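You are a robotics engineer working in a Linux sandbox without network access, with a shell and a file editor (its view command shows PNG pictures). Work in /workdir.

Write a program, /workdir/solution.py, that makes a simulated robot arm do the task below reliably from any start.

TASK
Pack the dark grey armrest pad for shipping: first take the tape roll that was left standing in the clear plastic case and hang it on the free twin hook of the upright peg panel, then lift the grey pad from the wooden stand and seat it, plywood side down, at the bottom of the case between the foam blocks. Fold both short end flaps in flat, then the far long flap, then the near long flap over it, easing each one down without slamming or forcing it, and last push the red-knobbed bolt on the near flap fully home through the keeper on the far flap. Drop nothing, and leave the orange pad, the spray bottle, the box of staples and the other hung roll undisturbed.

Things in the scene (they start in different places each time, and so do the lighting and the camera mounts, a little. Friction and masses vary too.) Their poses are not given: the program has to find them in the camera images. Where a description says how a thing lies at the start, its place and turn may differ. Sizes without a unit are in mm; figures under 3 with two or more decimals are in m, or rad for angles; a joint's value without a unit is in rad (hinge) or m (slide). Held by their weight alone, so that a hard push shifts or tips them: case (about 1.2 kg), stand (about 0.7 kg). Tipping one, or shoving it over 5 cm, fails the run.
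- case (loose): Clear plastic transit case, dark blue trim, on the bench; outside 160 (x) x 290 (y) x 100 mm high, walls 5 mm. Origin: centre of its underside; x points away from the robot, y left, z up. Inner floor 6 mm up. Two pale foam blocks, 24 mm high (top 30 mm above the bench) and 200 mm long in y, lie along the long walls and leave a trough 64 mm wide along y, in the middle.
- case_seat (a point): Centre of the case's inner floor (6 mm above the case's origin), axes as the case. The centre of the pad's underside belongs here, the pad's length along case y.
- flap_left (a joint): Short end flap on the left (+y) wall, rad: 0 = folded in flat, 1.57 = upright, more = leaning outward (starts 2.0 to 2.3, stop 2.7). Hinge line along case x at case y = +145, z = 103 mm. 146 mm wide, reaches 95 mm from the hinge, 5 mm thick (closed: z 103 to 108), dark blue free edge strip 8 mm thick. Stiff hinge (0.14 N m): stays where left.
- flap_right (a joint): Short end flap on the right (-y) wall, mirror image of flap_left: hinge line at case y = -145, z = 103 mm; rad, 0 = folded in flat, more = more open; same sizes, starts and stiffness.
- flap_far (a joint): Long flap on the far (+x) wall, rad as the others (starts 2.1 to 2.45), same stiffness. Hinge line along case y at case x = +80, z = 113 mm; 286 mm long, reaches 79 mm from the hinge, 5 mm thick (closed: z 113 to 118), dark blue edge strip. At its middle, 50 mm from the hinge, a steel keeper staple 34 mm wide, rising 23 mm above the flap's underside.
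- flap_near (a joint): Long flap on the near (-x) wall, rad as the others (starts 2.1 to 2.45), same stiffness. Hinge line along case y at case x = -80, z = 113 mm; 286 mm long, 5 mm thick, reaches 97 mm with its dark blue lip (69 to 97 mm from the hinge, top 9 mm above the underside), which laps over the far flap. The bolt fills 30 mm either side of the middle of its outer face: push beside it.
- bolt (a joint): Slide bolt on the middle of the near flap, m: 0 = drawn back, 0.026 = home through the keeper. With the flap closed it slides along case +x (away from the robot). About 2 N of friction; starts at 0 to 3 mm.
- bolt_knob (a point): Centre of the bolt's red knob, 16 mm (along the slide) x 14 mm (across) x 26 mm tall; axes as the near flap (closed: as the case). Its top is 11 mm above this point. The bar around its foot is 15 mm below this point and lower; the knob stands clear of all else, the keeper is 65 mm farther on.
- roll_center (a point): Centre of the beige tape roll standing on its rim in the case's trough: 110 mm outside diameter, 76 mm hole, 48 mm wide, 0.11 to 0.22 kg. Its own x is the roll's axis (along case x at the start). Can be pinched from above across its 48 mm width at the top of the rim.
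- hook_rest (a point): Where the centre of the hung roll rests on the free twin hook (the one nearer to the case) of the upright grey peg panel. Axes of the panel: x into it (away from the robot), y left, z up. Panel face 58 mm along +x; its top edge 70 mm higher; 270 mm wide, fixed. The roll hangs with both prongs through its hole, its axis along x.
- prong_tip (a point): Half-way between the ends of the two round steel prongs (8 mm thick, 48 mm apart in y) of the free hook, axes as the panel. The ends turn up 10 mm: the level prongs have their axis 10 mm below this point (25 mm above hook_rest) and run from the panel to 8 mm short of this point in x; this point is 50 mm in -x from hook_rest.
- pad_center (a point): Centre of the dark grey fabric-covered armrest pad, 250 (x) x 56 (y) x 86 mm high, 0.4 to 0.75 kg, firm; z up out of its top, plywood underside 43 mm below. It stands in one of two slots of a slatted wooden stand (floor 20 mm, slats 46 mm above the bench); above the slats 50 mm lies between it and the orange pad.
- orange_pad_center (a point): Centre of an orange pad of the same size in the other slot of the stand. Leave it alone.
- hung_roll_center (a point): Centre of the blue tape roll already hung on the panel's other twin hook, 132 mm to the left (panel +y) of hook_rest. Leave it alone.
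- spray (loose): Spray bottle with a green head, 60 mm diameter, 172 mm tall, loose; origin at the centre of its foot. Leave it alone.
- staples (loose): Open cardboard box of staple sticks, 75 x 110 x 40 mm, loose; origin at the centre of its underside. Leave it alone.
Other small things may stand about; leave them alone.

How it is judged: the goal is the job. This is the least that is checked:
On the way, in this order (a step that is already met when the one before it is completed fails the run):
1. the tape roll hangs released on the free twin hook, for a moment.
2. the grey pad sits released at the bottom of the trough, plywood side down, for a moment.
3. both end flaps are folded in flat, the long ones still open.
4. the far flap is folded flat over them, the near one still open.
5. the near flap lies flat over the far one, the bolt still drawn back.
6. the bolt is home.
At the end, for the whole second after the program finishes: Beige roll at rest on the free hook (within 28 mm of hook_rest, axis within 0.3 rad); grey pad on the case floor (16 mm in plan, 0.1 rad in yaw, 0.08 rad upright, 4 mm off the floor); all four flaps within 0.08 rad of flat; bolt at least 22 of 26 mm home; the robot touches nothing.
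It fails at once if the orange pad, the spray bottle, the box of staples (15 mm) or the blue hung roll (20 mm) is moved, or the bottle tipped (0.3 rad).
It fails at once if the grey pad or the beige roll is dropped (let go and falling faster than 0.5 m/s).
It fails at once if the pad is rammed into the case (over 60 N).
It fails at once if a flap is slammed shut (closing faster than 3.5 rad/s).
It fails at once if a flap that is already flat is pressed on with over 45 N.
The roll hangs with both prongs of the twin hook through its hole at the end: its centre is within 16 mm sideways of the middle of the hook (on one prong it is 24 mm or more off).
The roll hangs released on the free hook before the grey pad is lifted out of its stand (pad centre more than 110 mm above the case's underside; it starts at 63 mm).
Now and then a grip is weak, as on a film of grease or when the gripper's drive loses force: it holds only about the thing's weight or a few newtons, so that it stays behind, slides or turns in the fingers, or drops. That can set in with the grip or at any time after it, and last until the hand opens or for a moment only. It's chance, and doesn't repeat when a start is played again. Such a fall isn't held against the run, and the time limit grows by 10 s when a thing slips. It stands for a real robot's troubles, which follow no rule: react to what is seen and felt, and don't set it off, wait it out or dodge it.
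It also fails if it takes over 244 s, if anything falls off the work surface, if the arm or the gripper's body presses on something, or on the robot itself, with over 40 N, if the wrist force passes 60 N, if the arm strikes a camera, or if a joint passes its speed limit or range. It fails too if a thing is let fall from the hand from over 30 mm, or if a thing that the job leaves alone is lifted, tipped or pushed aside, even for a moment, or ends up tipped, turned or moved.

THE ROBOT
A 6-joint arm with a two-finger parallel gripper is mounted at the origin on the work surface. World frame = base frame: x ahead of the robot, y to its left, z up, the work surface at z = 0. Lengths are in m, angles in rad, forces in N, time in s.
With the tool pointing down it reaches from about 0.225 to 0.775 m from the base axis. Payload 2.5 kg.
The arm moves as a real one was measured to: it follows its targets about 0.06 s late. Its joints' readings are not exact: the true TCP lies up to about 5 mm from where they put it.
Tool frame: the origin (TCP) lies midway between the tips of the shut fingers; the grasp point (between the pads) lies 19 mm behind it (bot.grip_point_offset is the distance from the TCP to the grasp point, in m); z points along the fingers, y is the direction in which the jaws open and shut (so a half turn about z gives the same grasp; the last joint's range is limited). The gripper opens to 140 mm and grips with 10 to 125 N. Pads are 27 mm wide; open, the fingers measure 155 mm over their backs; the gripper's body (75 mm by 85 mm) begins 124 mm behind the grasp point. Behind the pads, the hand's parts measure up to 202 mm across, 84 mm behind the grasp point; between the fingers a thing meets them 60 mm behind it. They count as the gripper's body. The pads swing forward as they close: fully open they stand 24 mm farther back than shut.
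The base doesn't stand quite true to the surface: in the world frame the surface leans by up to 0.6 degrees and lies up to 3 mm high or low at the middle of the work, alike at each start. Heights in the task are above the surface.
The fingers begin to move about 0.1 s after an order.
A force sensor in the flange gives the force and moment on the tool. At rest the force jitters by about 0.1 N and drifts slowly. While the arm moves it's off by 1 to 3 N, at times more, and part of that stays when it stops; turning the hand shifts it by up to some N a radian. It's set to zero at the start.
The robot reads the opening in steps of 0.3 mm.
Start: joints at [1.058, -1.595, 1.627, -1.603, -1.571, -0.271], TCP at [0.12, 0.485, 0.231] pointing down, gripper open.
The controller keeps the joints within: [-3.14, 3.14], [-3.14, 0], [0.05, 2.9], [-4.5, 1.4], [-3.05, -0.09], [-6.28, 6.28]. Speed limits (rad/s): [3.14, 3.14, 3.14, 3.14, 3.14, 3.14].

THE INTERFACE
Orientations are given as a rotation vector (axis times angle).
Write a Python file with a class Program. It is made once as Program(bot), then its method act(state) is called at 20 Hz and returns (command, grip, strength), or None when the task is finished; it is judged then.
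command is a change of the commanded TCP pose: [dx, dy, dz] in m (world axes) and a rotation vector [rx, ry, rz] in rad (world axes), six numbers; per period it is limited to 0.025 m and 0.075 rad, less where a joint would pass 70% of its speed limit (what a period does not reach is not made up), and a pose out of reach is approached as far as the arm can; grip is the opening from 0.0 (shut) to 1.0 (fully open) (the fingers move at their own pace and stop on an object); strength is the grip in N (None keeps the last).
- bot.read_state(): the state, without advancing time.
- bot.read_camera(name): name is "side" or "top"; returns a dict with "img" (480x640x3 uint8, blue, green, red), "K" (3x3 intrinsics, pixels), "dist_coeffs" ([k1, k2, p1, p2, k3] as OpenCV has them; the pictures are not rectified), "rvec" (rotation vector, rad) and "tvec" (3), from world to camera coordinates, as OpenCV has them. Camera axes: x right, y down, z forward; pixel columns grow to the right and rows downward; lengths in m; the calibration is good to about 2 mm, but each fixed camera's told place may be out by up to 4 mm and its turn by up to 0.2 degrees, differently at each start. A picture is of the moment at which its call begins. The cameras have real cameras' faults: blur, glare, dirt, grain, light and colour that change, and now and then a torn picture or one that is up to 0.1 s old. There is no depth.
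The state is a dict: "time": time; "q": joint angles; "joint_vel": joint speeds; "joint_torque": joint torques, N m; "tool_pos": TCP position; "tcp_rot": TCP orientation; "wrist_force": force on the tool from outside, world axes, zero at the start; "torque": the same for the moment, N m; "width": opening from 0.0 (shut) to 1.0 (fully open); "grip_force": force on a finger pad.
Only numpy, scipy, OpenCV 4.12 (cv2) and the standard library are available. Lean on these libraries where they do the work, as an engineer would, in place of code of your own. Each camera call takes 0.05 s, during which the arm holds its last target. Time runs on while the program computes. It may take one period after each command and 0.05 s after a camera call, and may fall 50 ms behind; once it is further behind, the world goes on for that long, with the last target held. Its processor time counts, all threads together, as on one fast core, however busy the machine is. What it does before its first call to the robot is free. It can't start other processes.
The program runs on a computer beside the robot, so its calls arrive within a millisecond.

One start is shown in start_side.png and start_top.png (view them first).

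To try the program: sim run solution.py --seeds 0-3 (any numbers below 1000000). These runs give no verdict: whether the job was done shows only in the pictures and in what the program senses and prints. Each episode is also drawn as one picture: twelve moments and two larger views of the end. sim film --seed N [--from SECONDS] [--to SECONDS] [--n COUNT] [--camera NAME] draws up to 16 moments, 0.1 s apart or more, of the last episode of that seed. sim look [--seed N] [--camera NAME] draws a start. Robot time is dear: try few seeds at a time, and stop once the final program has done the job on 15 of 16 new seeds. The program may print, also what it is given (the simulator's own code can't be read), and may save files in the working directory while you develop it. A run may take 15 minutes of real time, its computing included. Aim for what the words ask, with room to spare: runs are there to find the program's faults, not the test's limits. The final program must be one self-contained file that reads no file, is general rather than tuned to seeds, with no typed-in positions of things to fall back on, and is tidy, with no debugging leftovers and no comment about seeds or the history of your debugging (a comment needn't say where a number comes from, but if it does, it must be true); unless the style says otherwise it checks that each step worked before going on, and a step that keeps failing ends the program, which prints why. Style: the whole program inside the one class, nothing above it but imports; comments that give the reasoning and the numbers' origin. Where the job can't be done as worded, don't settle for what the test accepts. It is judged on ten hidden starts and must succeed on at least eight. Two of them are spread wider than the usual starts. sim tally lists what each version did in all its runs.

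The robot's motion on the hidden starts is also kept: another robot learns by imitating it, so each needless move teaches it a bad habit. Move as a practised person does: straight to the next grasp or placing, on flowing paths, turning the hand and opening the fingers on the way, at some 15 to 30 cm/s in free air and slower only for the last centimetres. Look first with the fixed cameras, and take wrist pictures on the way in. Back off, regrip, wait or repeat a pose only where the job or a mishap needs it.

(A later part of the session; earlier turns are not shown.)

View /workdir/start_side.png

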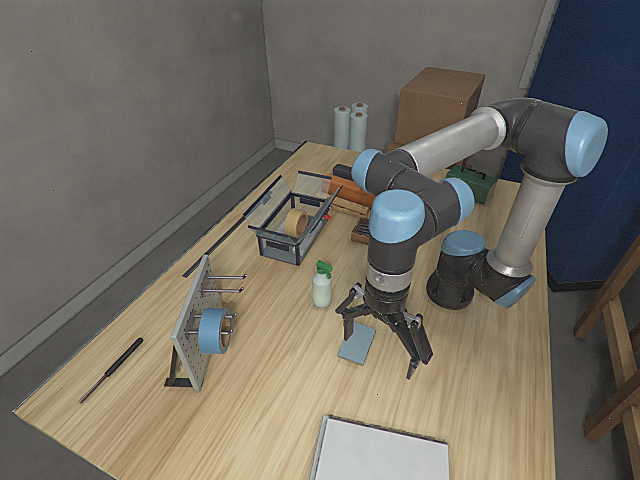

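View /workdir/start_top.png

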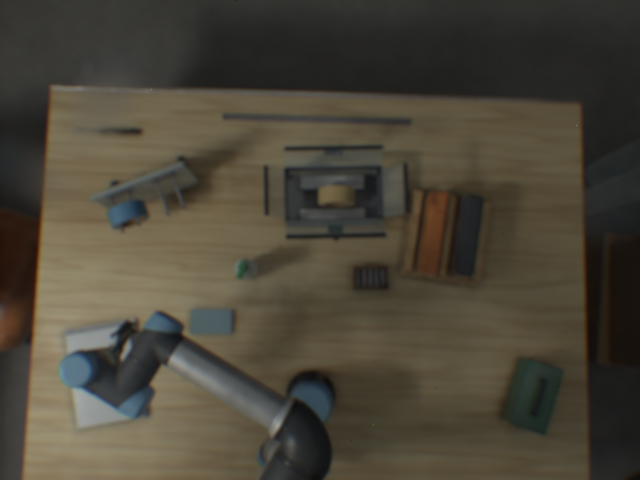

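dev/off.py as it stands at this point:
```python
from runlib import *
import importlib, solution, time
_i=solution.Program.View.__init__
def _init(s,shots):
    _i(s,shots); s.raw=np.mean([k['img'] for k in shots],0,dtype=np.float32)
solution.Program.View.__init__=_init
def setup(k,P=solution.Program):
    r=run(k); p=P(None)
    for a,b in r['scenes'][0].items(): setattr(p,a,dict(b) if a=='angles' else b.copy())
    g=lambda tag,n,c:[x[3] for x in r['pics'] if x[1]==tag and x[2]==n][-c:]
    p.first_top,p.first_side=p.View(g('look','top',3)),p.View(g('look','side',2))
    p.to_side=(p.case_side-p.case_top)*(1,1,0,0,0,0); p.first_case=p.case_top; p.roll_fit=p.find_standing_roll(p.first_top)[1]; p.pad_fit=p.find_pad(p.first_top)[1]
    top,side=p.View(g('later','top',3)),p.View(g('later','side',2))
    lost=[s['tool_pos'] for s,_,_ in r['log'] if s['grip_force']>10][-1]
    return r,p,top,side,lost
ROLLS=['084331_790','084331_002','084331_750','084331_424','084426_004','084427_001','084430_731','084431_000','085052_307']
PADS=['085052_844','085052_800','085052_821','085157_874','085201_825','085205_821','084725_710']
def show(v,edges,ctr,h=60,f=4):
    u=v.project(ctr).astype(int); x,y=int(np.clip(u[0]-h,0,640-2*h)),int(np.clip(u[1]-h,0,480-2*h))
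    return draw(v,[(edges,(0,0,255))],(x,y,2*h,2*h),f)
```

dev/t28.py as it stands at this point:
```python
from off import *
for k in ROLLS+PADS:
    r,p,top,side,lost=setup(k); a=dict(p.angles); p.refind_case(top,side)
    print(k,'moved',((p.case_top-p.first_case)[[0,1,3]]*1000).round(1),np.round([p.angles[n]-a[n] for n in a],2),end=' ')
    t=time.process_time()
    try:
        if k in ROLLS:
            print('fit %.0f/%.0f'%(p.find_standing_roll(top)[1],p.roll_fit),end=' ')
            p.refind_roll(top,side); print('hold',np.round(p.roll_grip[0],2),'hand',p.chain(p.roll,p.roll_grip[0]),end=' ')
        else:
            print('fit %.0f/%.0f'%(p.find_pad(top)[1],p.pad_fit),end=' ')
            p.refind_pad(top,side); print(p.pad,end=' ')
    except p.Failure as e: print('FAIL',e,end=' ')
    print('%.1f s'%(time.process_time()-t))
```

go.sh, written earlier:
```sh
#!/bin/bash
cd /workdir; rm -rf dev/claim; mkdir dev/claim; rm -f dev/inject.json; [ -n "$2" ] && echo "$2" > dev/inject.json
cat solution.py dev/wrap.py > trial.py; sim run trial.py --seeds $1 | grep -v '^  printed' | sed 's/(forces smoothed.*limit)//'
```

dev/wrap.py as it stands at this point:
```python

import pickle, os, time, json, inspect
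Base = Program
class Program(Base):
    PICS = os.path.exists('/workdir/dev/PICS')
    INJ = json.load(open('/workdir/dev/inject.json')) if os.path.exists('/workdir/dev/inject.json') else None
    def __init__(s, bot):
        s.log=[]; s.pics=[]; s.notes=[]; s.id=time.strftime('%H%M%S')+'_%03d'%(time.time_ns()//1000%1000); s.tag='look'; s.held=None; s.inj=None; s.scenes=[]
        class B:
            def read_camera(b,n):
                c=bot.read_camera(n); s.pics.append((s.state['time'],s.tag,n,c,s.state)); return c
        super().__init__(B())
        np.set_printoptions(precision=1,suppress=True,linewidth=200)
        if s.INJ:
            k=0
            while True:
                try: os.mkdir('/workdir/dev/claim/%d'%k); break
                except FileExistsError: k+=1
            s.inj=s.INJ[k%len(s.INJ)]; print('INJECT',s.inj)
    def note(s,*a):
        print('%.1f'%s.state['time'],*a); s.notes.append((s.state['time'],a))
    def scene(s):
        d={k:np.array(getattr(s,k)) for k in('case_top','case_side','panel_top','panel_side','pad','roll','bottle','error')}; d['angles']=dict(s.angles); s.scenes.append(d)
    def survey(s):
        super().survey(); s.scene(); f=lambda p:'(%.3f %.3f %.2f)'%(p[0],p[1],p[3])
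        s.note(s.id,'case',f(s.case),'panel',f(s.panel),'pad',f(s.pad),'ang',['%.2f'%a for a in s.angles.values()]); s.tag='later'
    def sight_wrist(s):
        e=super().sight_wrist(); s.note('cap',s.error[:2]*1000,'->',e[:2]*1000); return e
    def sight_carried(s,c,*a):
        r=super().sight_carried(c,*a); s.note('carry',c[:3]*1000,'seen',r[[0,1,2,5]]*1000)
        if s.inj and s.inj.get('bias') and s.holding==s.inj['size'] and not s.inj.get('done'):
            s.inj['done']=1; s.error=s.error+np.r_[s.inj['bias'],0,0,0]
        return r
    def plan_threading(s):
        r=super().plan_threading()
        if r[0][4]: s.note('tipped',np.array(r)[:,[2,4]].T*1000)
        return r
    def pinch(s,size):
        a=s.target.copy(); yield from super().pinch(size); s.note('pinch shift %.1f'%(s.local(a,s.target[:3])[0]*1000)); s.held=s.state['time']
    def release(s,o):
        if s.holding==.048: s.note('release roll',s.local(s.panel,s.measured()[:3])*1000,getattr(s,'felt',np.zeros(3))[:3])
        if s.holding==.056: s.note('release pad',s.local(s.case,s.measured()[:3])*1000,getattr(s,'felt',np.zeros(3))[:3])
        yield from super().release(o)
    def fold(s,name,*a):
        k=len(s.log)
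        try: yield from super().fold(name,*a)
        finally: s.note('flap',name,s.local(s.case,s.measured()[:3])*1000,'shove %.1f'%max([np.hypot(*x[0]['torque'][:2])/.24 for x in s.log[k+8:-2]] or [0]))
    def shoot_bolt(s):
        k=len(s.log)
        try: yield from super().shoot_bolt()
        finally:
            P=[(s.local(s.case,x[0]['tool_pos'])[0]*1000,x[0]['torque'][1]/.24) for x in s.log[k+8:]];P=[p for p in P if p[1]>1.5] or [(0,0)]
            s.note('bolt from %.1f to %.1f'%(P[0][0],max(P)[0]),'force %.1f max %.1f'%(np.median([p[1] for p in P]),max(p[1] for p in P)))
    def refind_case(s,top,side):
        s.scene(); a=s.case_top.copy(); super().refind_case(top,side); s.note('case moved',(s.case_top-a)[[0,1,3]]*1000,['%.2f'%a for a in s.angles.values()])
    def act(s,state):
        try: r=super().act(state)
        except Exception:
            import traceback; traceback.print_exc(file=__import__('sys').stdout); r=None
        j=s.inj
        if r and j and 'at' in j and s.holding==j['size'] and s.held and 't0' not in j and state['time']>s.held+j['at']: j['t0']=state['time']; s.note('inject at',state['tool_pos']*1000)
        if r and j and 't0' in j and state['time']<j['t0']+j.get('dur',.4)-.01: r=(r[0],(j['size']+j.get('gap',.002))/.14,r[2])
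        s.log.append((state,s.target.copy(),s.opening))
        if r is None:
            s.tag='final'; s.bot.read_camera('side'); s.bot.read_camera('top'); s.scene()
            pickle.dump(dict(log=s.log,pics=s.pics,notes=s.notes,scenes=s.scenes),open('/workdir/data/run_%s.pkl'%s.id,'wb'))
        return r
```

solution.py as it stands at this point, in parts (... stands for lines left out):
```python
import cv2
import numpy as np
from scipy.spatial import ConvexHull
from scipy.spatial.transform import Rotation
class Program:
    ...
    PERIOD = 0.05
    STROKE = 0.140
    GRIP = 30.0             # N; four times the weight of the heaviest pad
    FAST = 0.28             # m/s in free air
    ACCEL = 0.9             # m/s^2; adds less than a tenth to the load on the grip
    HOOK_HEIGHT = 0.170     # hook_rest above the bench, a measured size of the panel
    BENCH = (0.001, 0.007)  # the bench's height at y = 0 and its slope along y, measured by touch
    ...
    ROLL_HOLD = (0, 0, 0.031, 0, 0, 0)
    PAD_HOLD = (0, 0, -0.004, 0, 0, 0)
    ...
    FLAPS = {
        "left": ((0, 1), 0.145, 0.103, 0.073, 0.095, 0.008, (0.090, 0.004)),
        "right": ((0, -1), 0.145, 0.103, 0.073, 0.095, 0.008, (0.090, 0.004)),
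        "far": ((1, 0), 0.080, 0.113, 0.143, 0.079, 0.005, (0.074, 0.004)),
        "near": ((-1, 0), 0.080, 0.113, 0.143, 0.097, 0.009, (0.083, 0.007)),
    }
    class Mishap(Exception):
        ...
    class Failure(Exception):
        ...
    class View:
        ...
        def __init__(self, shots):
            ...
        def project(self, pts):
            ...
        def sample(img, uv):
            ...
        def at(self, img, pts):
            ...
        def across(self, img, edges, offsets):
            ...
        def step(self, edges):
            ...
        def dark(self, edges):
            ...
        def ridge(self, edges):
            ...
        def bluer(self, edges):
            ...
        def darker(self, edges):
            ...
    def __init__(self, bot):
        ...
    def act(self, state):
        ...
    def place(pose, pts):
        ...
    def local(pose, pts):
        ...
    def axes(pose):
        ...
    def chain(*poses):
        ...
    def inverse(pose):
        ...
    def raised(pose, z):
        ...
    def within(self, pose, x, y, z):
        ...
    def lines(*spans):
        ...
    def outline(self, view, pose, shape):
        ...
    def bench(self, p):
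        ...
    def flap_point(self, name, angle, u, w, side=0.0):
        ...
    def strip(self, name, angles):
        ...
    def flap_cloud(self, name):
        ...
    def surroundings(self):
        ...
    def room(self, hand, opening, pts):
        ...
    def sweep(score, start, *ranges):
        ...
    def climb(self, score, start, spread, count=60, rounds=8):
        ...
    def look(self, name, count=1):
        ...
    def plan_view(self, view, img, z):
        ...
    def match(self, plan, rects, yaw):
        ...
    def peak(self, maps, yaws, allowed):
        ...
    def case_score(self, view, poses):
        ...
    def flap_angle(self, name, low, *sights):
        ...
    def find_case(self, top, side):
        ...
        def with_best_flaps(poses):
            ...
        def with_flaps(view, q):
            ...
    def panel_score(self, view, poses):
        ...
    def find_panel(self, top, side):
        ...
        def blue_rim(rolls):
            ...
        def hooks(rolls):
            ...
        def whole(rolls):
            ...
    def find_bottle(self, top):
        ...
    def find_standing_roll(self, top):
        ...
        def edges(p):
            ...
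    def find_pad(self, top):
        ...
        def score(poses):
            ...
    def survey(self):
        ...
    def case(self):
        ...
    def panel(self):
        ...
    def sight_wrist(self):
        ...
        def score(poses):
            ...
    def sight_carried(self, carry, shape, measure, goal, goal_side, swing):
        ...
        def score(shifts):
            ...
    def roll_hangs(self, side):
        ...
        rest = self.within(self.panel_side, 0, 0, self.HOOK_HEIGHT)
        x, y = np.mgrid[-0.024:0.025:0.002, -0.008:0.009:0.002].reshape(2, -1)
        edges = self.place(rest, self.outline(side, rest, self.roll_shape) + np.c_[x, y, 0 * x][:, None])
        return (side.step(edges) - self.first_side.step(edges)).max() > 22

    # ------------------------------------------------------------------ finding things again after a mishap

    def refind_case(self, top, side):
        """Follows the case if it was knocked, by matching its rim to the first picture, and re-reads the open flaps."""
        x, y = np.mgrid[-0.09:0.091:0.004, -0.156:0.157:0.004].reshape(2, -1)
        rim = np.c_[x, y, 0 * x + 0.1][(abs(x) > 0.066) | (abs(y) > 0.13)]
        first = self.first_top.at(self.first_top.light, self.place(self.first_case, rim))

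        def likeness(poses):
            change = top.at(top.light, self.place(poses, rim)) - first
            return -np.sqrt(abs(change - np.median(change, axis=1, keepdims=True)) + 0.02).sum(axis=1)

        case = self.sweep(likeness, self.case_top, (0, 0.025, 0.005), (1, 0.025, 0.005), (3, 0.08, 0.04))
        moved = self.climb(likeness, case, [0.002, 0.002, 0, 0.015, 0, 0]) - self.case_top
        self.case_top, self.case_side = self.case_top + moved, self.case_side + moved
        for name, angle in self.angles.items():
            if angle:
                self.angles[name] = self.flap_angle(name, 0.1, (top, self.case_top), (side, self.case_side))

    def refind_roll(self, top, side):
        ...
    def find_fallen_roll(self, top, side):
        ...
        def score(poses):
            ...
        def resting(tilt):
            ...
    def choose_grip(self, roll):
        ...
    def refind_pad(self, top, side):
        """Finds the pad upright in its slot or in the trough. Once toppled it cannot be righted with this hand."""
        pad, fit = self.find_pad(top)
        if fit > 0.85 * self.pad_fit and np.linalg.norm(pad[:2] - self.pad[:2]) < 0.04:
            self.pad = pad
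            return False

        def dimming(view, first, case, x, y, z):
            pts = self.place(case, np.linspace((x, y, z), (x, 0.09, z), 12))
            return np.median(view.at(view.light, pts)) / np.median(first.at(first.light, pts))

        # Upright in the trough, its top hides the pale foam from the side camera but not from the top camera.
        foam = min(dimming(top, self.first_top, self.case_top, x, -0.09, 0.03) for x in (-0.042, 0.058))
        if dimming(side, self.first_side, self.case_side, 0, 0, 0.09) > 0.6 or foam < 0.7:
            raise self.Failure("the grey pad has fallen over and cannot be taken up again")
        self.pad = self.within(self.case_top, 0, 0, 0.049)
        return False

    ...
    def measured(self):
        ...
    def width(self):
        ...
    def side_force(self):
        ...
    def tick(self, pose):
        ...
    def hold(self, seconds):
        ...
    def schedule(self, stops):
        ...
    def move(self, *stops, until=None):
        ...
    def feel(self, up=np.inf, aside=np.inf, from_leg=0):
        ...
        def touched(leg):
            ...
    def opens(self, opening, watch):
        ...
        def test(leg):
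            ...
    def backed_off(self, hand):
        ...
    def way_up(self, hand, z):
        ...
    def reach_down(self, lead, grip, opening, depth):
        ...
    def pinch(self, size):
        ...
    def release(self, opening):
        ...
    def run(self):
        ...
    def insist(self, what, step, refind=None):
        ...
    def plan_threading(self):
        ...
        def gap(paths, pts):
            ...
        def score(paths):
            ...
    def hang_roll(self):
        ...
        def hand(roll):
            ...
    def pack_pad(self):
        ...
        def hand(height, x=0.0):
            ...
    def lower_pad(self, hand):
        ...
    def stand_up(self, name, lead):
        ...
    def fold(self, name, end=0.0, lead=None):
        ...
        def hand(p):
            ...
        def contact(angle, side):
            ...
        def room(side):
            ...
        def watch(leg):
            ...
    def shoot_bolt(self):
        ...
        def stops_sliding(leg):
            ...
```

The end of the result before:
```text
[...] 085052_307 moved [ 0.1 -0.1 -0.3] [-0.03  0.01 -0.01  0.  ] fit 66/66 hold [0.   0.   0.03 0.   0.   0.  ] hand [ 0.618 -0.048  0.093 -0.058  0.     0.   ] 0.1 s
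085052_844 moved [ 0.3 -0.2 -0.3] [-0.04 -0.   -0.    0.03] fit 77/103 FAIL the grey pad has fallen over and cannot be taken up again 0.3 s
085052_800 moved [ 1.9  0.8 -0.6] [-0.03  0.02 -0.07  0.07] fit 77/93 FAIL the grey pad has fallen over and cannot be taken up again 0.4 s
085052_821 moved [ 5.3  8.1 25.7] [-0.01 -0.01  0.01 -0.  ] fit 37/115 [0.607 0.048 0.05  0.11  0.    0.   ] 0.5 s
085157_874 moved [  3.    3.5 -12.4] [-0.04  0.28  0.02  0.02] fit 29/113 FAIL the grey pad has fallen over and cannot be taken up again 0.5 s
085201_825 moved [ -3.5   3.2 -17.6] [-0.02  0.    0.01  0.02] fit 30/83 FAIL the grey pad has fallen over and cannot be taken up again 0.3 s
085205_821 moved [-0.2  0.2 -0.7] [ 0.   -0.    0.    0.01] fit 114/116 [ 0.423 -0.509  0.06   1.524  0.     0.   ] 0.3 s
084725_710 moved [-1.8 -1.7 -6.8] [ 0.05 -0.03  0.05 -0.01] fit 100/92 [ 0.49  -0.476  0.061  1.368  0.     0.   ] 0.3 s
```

```bash
cd /workdir/dev && cat > t29.py <<'E'
from off import *
L=[]
for k in ['084725_710','085052_821','085205_821']:
    r,p,top,side,lost=setup(k); p.refind_case(top,side)
    for a,b,c in ((top,p.first_top,p.case_top),(side,p.first_side,p.case_side)):
        u=a.project(c[:3]).astype(int); sl=np.s_[u[1]-80:u[1]+60,u[0]-80:u[0]+80]
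        L+=[cv2.resize(np.clip(x[sl],0,255).astype(np.uint8),None,fx=3,fy=3) for x in (a.light*130,(a.light-b.light)*400+128)]
    pts=p.place(p.case_side,np.linspace((0,0,.09),(0,.09,.09),12)); print(side.at(side.light,pts).round(2),p.first_side.at(p.first_side.light,pts).round(2))
    pts=p.place(p.pad+p.to_side,np.linspace((0,-.09,.04),(0,.09,.04),12)); print(p.first_side.at(p.first_side.light,pts).round(2))
cv2.imwrite('/tmp/a.png',grid(L,4))
E
python3 t29.py
```

View /tmp/a.png

```text
[1.06 1.06 1.04 1.04 1.05 1.04 1.06 1.08 1.13 0.93 0.38 0.52] [0.7  0.81 0.87 0.86 0.86 0.88 0.87 0.88 0.92 0.74 0.35 0.49]
[0.4  0.41 0.39 0.37 0.35 0.67 0.91 0.93 0.96 1.15 0.47 0.56]
[0.74 0.72 0.72 0.71 0.69 0.7  0.69 0.72 0.71 0.72 0.71 0.73] [1.56 1.6  1.5  1.43 1.37 1.33 1.28 1.2  1.11 1.01 1.01 1.04]
[0.47 0.47 0.47 0.44 1.13 1.13 1.14 1.16 1.16 0.56 0.62 0.63]
[0.77 0.78 0.79 0.77 0.78 0.77 0.79 0.77 0.79 0.82 0.84 0.81] [1.25 1.24 1.23 1.22 1.17 1.1  1.07 1.03 0.97 0.88 0.77 0.7 ]
[0.71 1.12 1.12 1.12 1.16 0.53 0.6  0.58 0.58 0.57 0.56 0.56]
```

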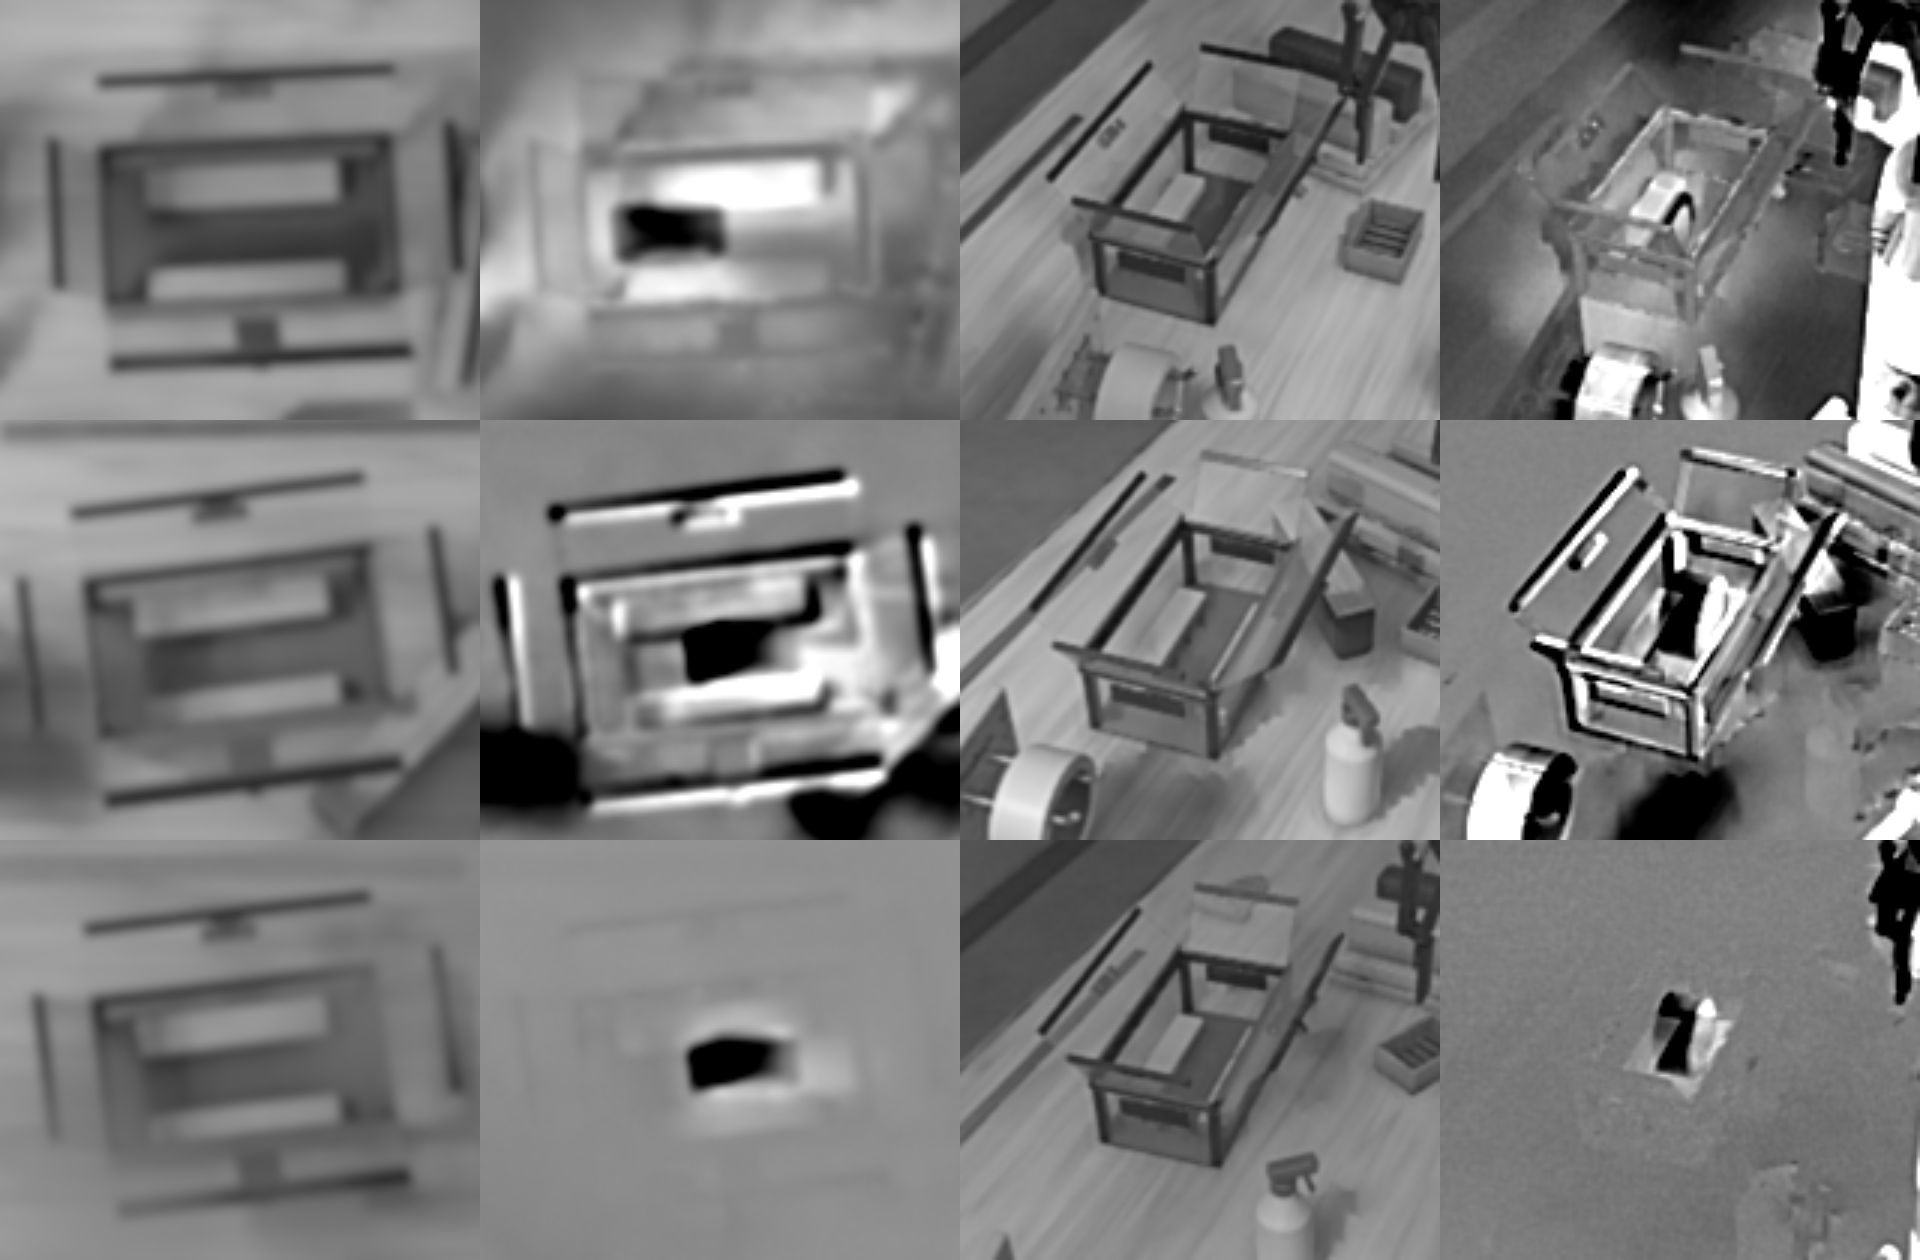

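```bash
cd /workdir && python3 - <<'E'
s=open('solution.py').read()
a=s.index("        def dimming("); b=s.index('            raise self.Failure("the grey pad has fallen over')
s=s[:a]+'''        def light(view, case, x):
            return np.median(view.at(view.light, self.place(case, np.linspace((x, -0.08, 0.03), (x, 0.04, 0.03), 12))))

        # Upright in the trough, it leaves both pale blocks in the top camera's view and hides the far one from the side.
        near, middle, far = (light(top, self.case_top, x) for x in (-0.044, 0.008, 0.058))
        if min(near, far) < 1.4 * middle or light(side, self.case_side, 0.05) > 0.7 * far:
'''+s[b:]
s=s.replace('''        first = self.first_top.at(self.first_top.light, self.place(self.first_case, rim))

        def likeness(poses):
            change = top.at(top.light, self.place(poses, rim)) - first
            return -np.sqrt(abs(change - np.median(change, axis=1, keepdims=True)) + 0.02).sum(axis=1)
''','''        # Only fine detail is compared, as the light may have changed.
        now, first = (view.light / cv2.blur(view.light, (7, 7)) for view in (top, self.first_top))
        first = self.first_top.at(first, self.place(self.first_case, rim))

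        def likeness(poses):
            return -np.sqrt(abs(top.at(now, self.place(poses, rim)) - first) + 0.02).sum(axis=1)
''')
s=s.replace("view.light / cv2.blur(view.light, (7, 7))","view.light / (cv2.blur(view.light, (7, 7)) + 0.05)")
open('solution.py','w').write(s)
w=open('dev/wrap.py').read()
w=w.replace("    def refind_case(s","""    def roll_hangs(s,side):
        rest = s.within(s.panel_side, 0, 0, s.HOOK_HEIGHT); x, y = np.mgrid[-0.024:0.025:0.002, -0.008:0.009:0.002].reshape(2, -1)
        e = s.place(rest, s.outline(side, rest, s.roll_shape) + np.c_[x, y, 0 * x][:, None]); d=side.step(e)-s.first_side.step(e)
        s.note('hangs %.0f at %.0f %.0f'%(d.max(),x[d.argmax()]*1000,y[d.argmax()]*1000)); return super().roll_hangs(side)
    def choose_grip(s,roll):
        s.note('fallen',roll*1000); r=super().choose_grip(roll); s.note('hold',np.array(r[1][0])*1000,'hand',s.chain(r[0],r[1][0])*1000); return r
    def refind_case(s""")
w=w.replace("if s.holding==.048:","if s.holding in (.048,.11):")
open('dev/wrap.py','w').write(w)
E
cd dev; python3 t28.py | cut -c1-150; cd ..; dev/go.sh 40-43 '[{"size":0.048,"at":0.15},{"size":0.048,"at":0.9},{"size":0.048,"at":2.4},{"size":0.056,"at":0.15}]'
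```

```text
084331_790 moved [-0.  0. -0.] [ 0.01  0.   -0.    0.01] fit 66/67 hold [0.   0.   0.03 0.   0.   0.  ] hand [ 0.61  -0.069  0.093 -0.043  0.     0.  
084331_002 moved [0.1 0.  0. ] [ 0.   -0.   -0.    0.03] fit 34/57 hold [ 0.01  0.   -0.01  1.57  0.   -1.  ] hand [ 0.594 -0.004  0.042  1.347  0.   
084331_750 moved [ 1.   0.2 -3.6] [ 0.19  0.   -0.01  0.08] fit 42/60 hold [ 0.01  0.   -0.02 -1.57  0.    0.75] hand [ 0.588 -0.088  0.043  1.42   0.
084331_424 moved [0.  0.  0.1] [-0.01 -0.   -0.    0.02] fit -1/60 hold [ 0.01  0.   -0.02  1.57  0.   -0.5 ] hand [ 0.494  0.437  0.04   1.234  0.   
084426_004 moved [ 0.1 -0.1  0.6] [-0.02  0.01 -0.    0.01] fit -0/62 FAIL the roll has fallen where the hand has no room to take it 1.5 s
084427_001 moved [-0.  -0.1 -0.2] [-0.02 -0.01 -0.01  0.02] fit 5/61 hold [ 0.01  0.   -0.02  1.57  0.   -0.75] hand [ 0.607  0.352  0.02  -1.544  0. 
084430_731 moved [ 0.1  0.1 -0.2] [0.14 0.   0.   0.03] fit 30/63 hold [ 0.01  0.   -0.01  1.57  0.   -1.  ] hand [0.634 0.086 0.038 1.753 0.    0.093
084431_000 moved [-0.1 -0.1  0.2] [-0.01  0.    0.01  0.01] fit 4/55 hold [ 0.01  0.   -0.02  1.57  0.   -0.75] hand [ 0.562  0.424  0.017 -1.131  0.0
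085052_307 moved [-0.  0. -0.] [-0.03  0.01  0.    0.  ] fit 66/66 hold [0.   0.   0.03 0.   0.   0.  ] hand [ 0.618 -0.048  0.093 -0.058  0.     0.  
085052_844 moved [ 0.2 -0.2 -0.2] [-0.04 -0.   -0.    0.03] fit 77/103 FAIL the grey pad has fallen over and cannot be taken up again 0.3 s
085052_800 moved [ 0.1  0.  -0.2] [-0.01  0.   -0.01  0.04] fit 77/93 FAIL the grey pad has fallen over and cannot be taken up again 0.3 s
085052_821 moved [ 5.7  7.8 27.9] [-0.01 -0.01 -0.01  0.01] fit 37/115 FAIL the grey pad has fallen over and cannot be taken up again 0.3 s
085157_874 moved [  3.6   2.1 -12.6] [-0.02  0.27  0.02  0.02] fit 29/113 FAIL the grey pad has fallen over and cannot be taken up again 0.4 s
085201_825 moved [ -3.6   2.3 -17.6] [-0.01  0.    0.01  0.01] fit 30/83 FAIL the grey pad has fallen over and cannot be taken up again 0.3 s
085205_821 moved [-0.1  0.  -0.2] [ 0.   -0.    0.    0.01] fit 114/116 [ 0.423 -0.509  0.06   1.524  0.     0.   ] 0.3 s
084725_710 moved [-1.1  0.4  0.2] [ 0.02  0.    0.02 -0.01] fit 100/92 [ 0.49  -0.476  0.061  1.368  0.     0.   ] 0.4 s
seed 40: ran (52.49 s, 0.49 s of it while the program computed)
  peaks : {'wrist_N': 17.79, 'joint_speed': 0.39}
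    INJECT {'size': 0.048, 'at': 0.15}
    0.0 091034_127 case (0.577 0.032 0.03) panel (0.422 0.432 0.34) pad (0.546 -0.304 1.66) ang ['2.30', '2.20', '2.41', '2.07']
    4.9 pinch shift 3.4
    4.9 cap [-6.2  3.4] -> [-9.7  1.5]
    5.1 inject at [585.1 -16.2  97.2]
    Hanging the roll: it slipped out of the fingers.
    7.4 case moved [ 0.2  0.1 -0.2] ['2.27', '2.20', '2.40', '2.06']
    7.4 hangs -0 at 10 8
    10.8 pinch shift 0.0
    10.8 cap [-9.6  1.5] -> [-9.7  1.3]
    13.9 carry [  0.    0.2 -31. ] seen [-3.3 -1.3  0.1  0. ]
    15.9 release roll [  0.4   1.3 201.2] [-5.2 -1.4 13.7]
    16.1 hangs 25 at -4 4
    21.6 pinch shift -3.4
    21.6 cap [-9.7  1.3] -> [-9.2  2.6]
    25.0 carry [0.  0.6 4. ] seen [ -1.8  -7.3   1.9 -22.9]
    Seating the pad: it has moved in the fingers.
    Seating the pad: it stands on the foam.
    27.4 release pad [ 3.8  6.9 44.4] [-0.6 -0.4  5.2]
    32.0 flap right [  0.3 -89.2 107.2] shove 4.9
    36.5 flap left [  0.3  89.2 107.1] shove 8.0
    40.1 flap far [ 33.9  58.  117.6] shove 9.7
    42.0 flap near [-138.6   58.1  171. ] shove 0.9
    Folding the near flap: the fingers did not meet it where they should.
    43.4 case moved [-0.3  0.8  2.4] ['0.00', '0.00', '0.00', '2.03']
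    48.0 flap near [-16.  58. 117.] shove 3.8
    51.1 bolt from -47.2 to -22.0 force 3.0 max 9.8
    Packed.
seed 41: ran (19.36 s, 1.76 s of it while the program computed)
  peaks : {'wrist_N': 42.11, 'joint_speed': 0.35}
    INJECT {'size': 0.048, 'at': 2.4}
    0.0 091034_426 case (0.567 -0.062 0.09) panel (0.530 0.262 0.13) pad (0.429 -0.520 1.48) ang ['2.27', '2.09', '2.35', '2.14']
    4.9 pinch shift 0.0
    4.9 cap [-3.2  9.5] -> [-3.7  9.1]
    7.3 inject at [439.1 249.6 246.6]
    7.5 carry [  0.    0.4 -31. ] seen [ -1.8  -2.7 -11.    0. ]
    Hanging the roll: it slipped out of the fingers.
    9.6 case moved [-0.  -0.  -0.2] ['2.26', '2.09', '2.35', '2.15']
    9.6 hangs 1 at 24 -4
    9.6 fallen [ 289.3  337.3   63.4 1041.4  398.3    0. ]
    9.6 hold [   6.5    0.   -19.3 1570.8    0.  -500. ] hand [ 288.6  336.1   43.  2612.2    0.  -101.7]
    15.8 pinch shift 9.1
    Stopped: the hand ran into something
seed 42: ran (50.16 s, 0.61 s of it while the program computed)
  peaks : {'wrist_N': 20.29, 'joint_speed': 0.37}
    INJECT {'size': 0.056, 'at': 0.15}
    0.0 091034_450 case (0.567 -0.010 0.05) panel (0.554 0.369 0.38) pad (0.467 -0.486 1.76) ang ['2.17', '1.99', '2.28', '2.27']
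    4.7 pinch shift -3.4
    4.7 cap [-0.7  2.9] -> [2.3 2.9]
    7.2 carry [  0.    0.2 -31. ] seen [-4.5  0.6 -2.1  0. ]
    9.2 release roll [  1.5  -0.8 203.2] [-3.9 -2.3 10.8]
    9.4 hangs 33 at 0 -2
    15.2 pinch shift 0.0
    15.2 cap [2.5 2.9] -> [3.1 2.5]
    15.4 inject at [ 463.8 -488.4   60. ]
    Seating the pad: it slipped out of the fingers.
    18.1 case moved [-0.  0. -0.] ['2.15', '1.99', '2.27', '2.27']
    22.3 pinch shift 0.0
    22.3 cap [2.5 2.9] -> [2.8 2.3]
    26.1 carry [0.  0.3 4. ] seen [-0.5 -3.1  1.2 20.6]
    Seating the pad: it stands on the foam.
    Seating the pad: it stands on the foam.
    29.5 release pad [ 3.9 -0.2 42.7] [-11.1   2.   21.6]
    33.8 flap right [  0.3 -89.2 107.1] shove 4.3
    38.2 flap left [  0.3  89.2 107. ] shove 4.7
    41.6 flap far [ 33.8  58.  117.5] shove 9.4
    45.7 flap near [-15.6  57.9 120.4] shove 3.7
    48.8 bolt from -46.7 to -23.0 force 3.0 max 12.9
    Packed.
seed 43: ran (49.88 s, 1.43 s of it while the program computed)
  peaks : {'wrist_N': 29.1, 'joint_speed': 0.36}
    INJECT {'size': 0.048, 'at': 0.9}
    0.0 091034_007 case (0.575 0.035 0.08) panel (0.437 0.357 0.36) pad (0.484 -0.423 1.64) ang ['2.15', '2.05', '2.23', '2.23']
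    4.8 pinch shift 1.6
    4.8 cap [-1.1  5.8] -> [-2.1  5.4]
    5.8 inject at [572.9  17.9 278.1]
    Hanging the roll: it slipped out of the fingers.
    7.8 case moved [0.2 0.1 0.1] ['2.14', '2.05', '2.23', '2.26']
    7.8 hangs 2 at -4 -6
    7.8 fallen [585.5  78.7  76.2  39.2 751.9   0. ]
    7.8 hold [  11.     0.   -16.1 1570.8    0.  -750. ] hand [ 582.5   78.6   56.9 1610.     0.     1.9]
    13.0 pinch shift 2.1
    15.7 carry [-0.  -2.9 19.3] seen [ -0.1   1.8 -13.1  88.9]
    17.6 release roll [  0.9  -0.1 168.6] [ 2.3 -1.3  2.6]
    17.7 hangs 30 at 8 0
    23.4 pinch shift 0.0
    23.4 cap [-2.5  5.3] -> [-1.4  5.3]
    27.1 carry [0.  1.1 4. ] seen [ -2.5  -6.    2.6 -20.4]
    Seating the pad: it has moved in the fingers.
    28.9 release pad [ 0.   5.2 44.9] [-3.7  0.   4.5]
    33.3 flap right [  0.3 -89.2 107.1] shove 3.9
    37.6 flap left [  0.3  89.2 106.9] shove 4.7
    41.0 flap far [ 33.9  58.  117.4] shove 7.6
    45.4 flap near [-15.8  58.  116.7] shove 3.6
    48.5 bolt from -47.3 to -22.0 force 2.8 max 11.4
    Packed.
seed 40 drawn, picture: /workdir/pics/film_58_40.png
seed 41 drawn, picture: /workdir/pics/film_58_41.png
seed 42 drawn, picture: /workdir/pics/film_58_42.png
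seed 43 drawn, picture: /workdir/pics/film_58_43.png
4 run
```

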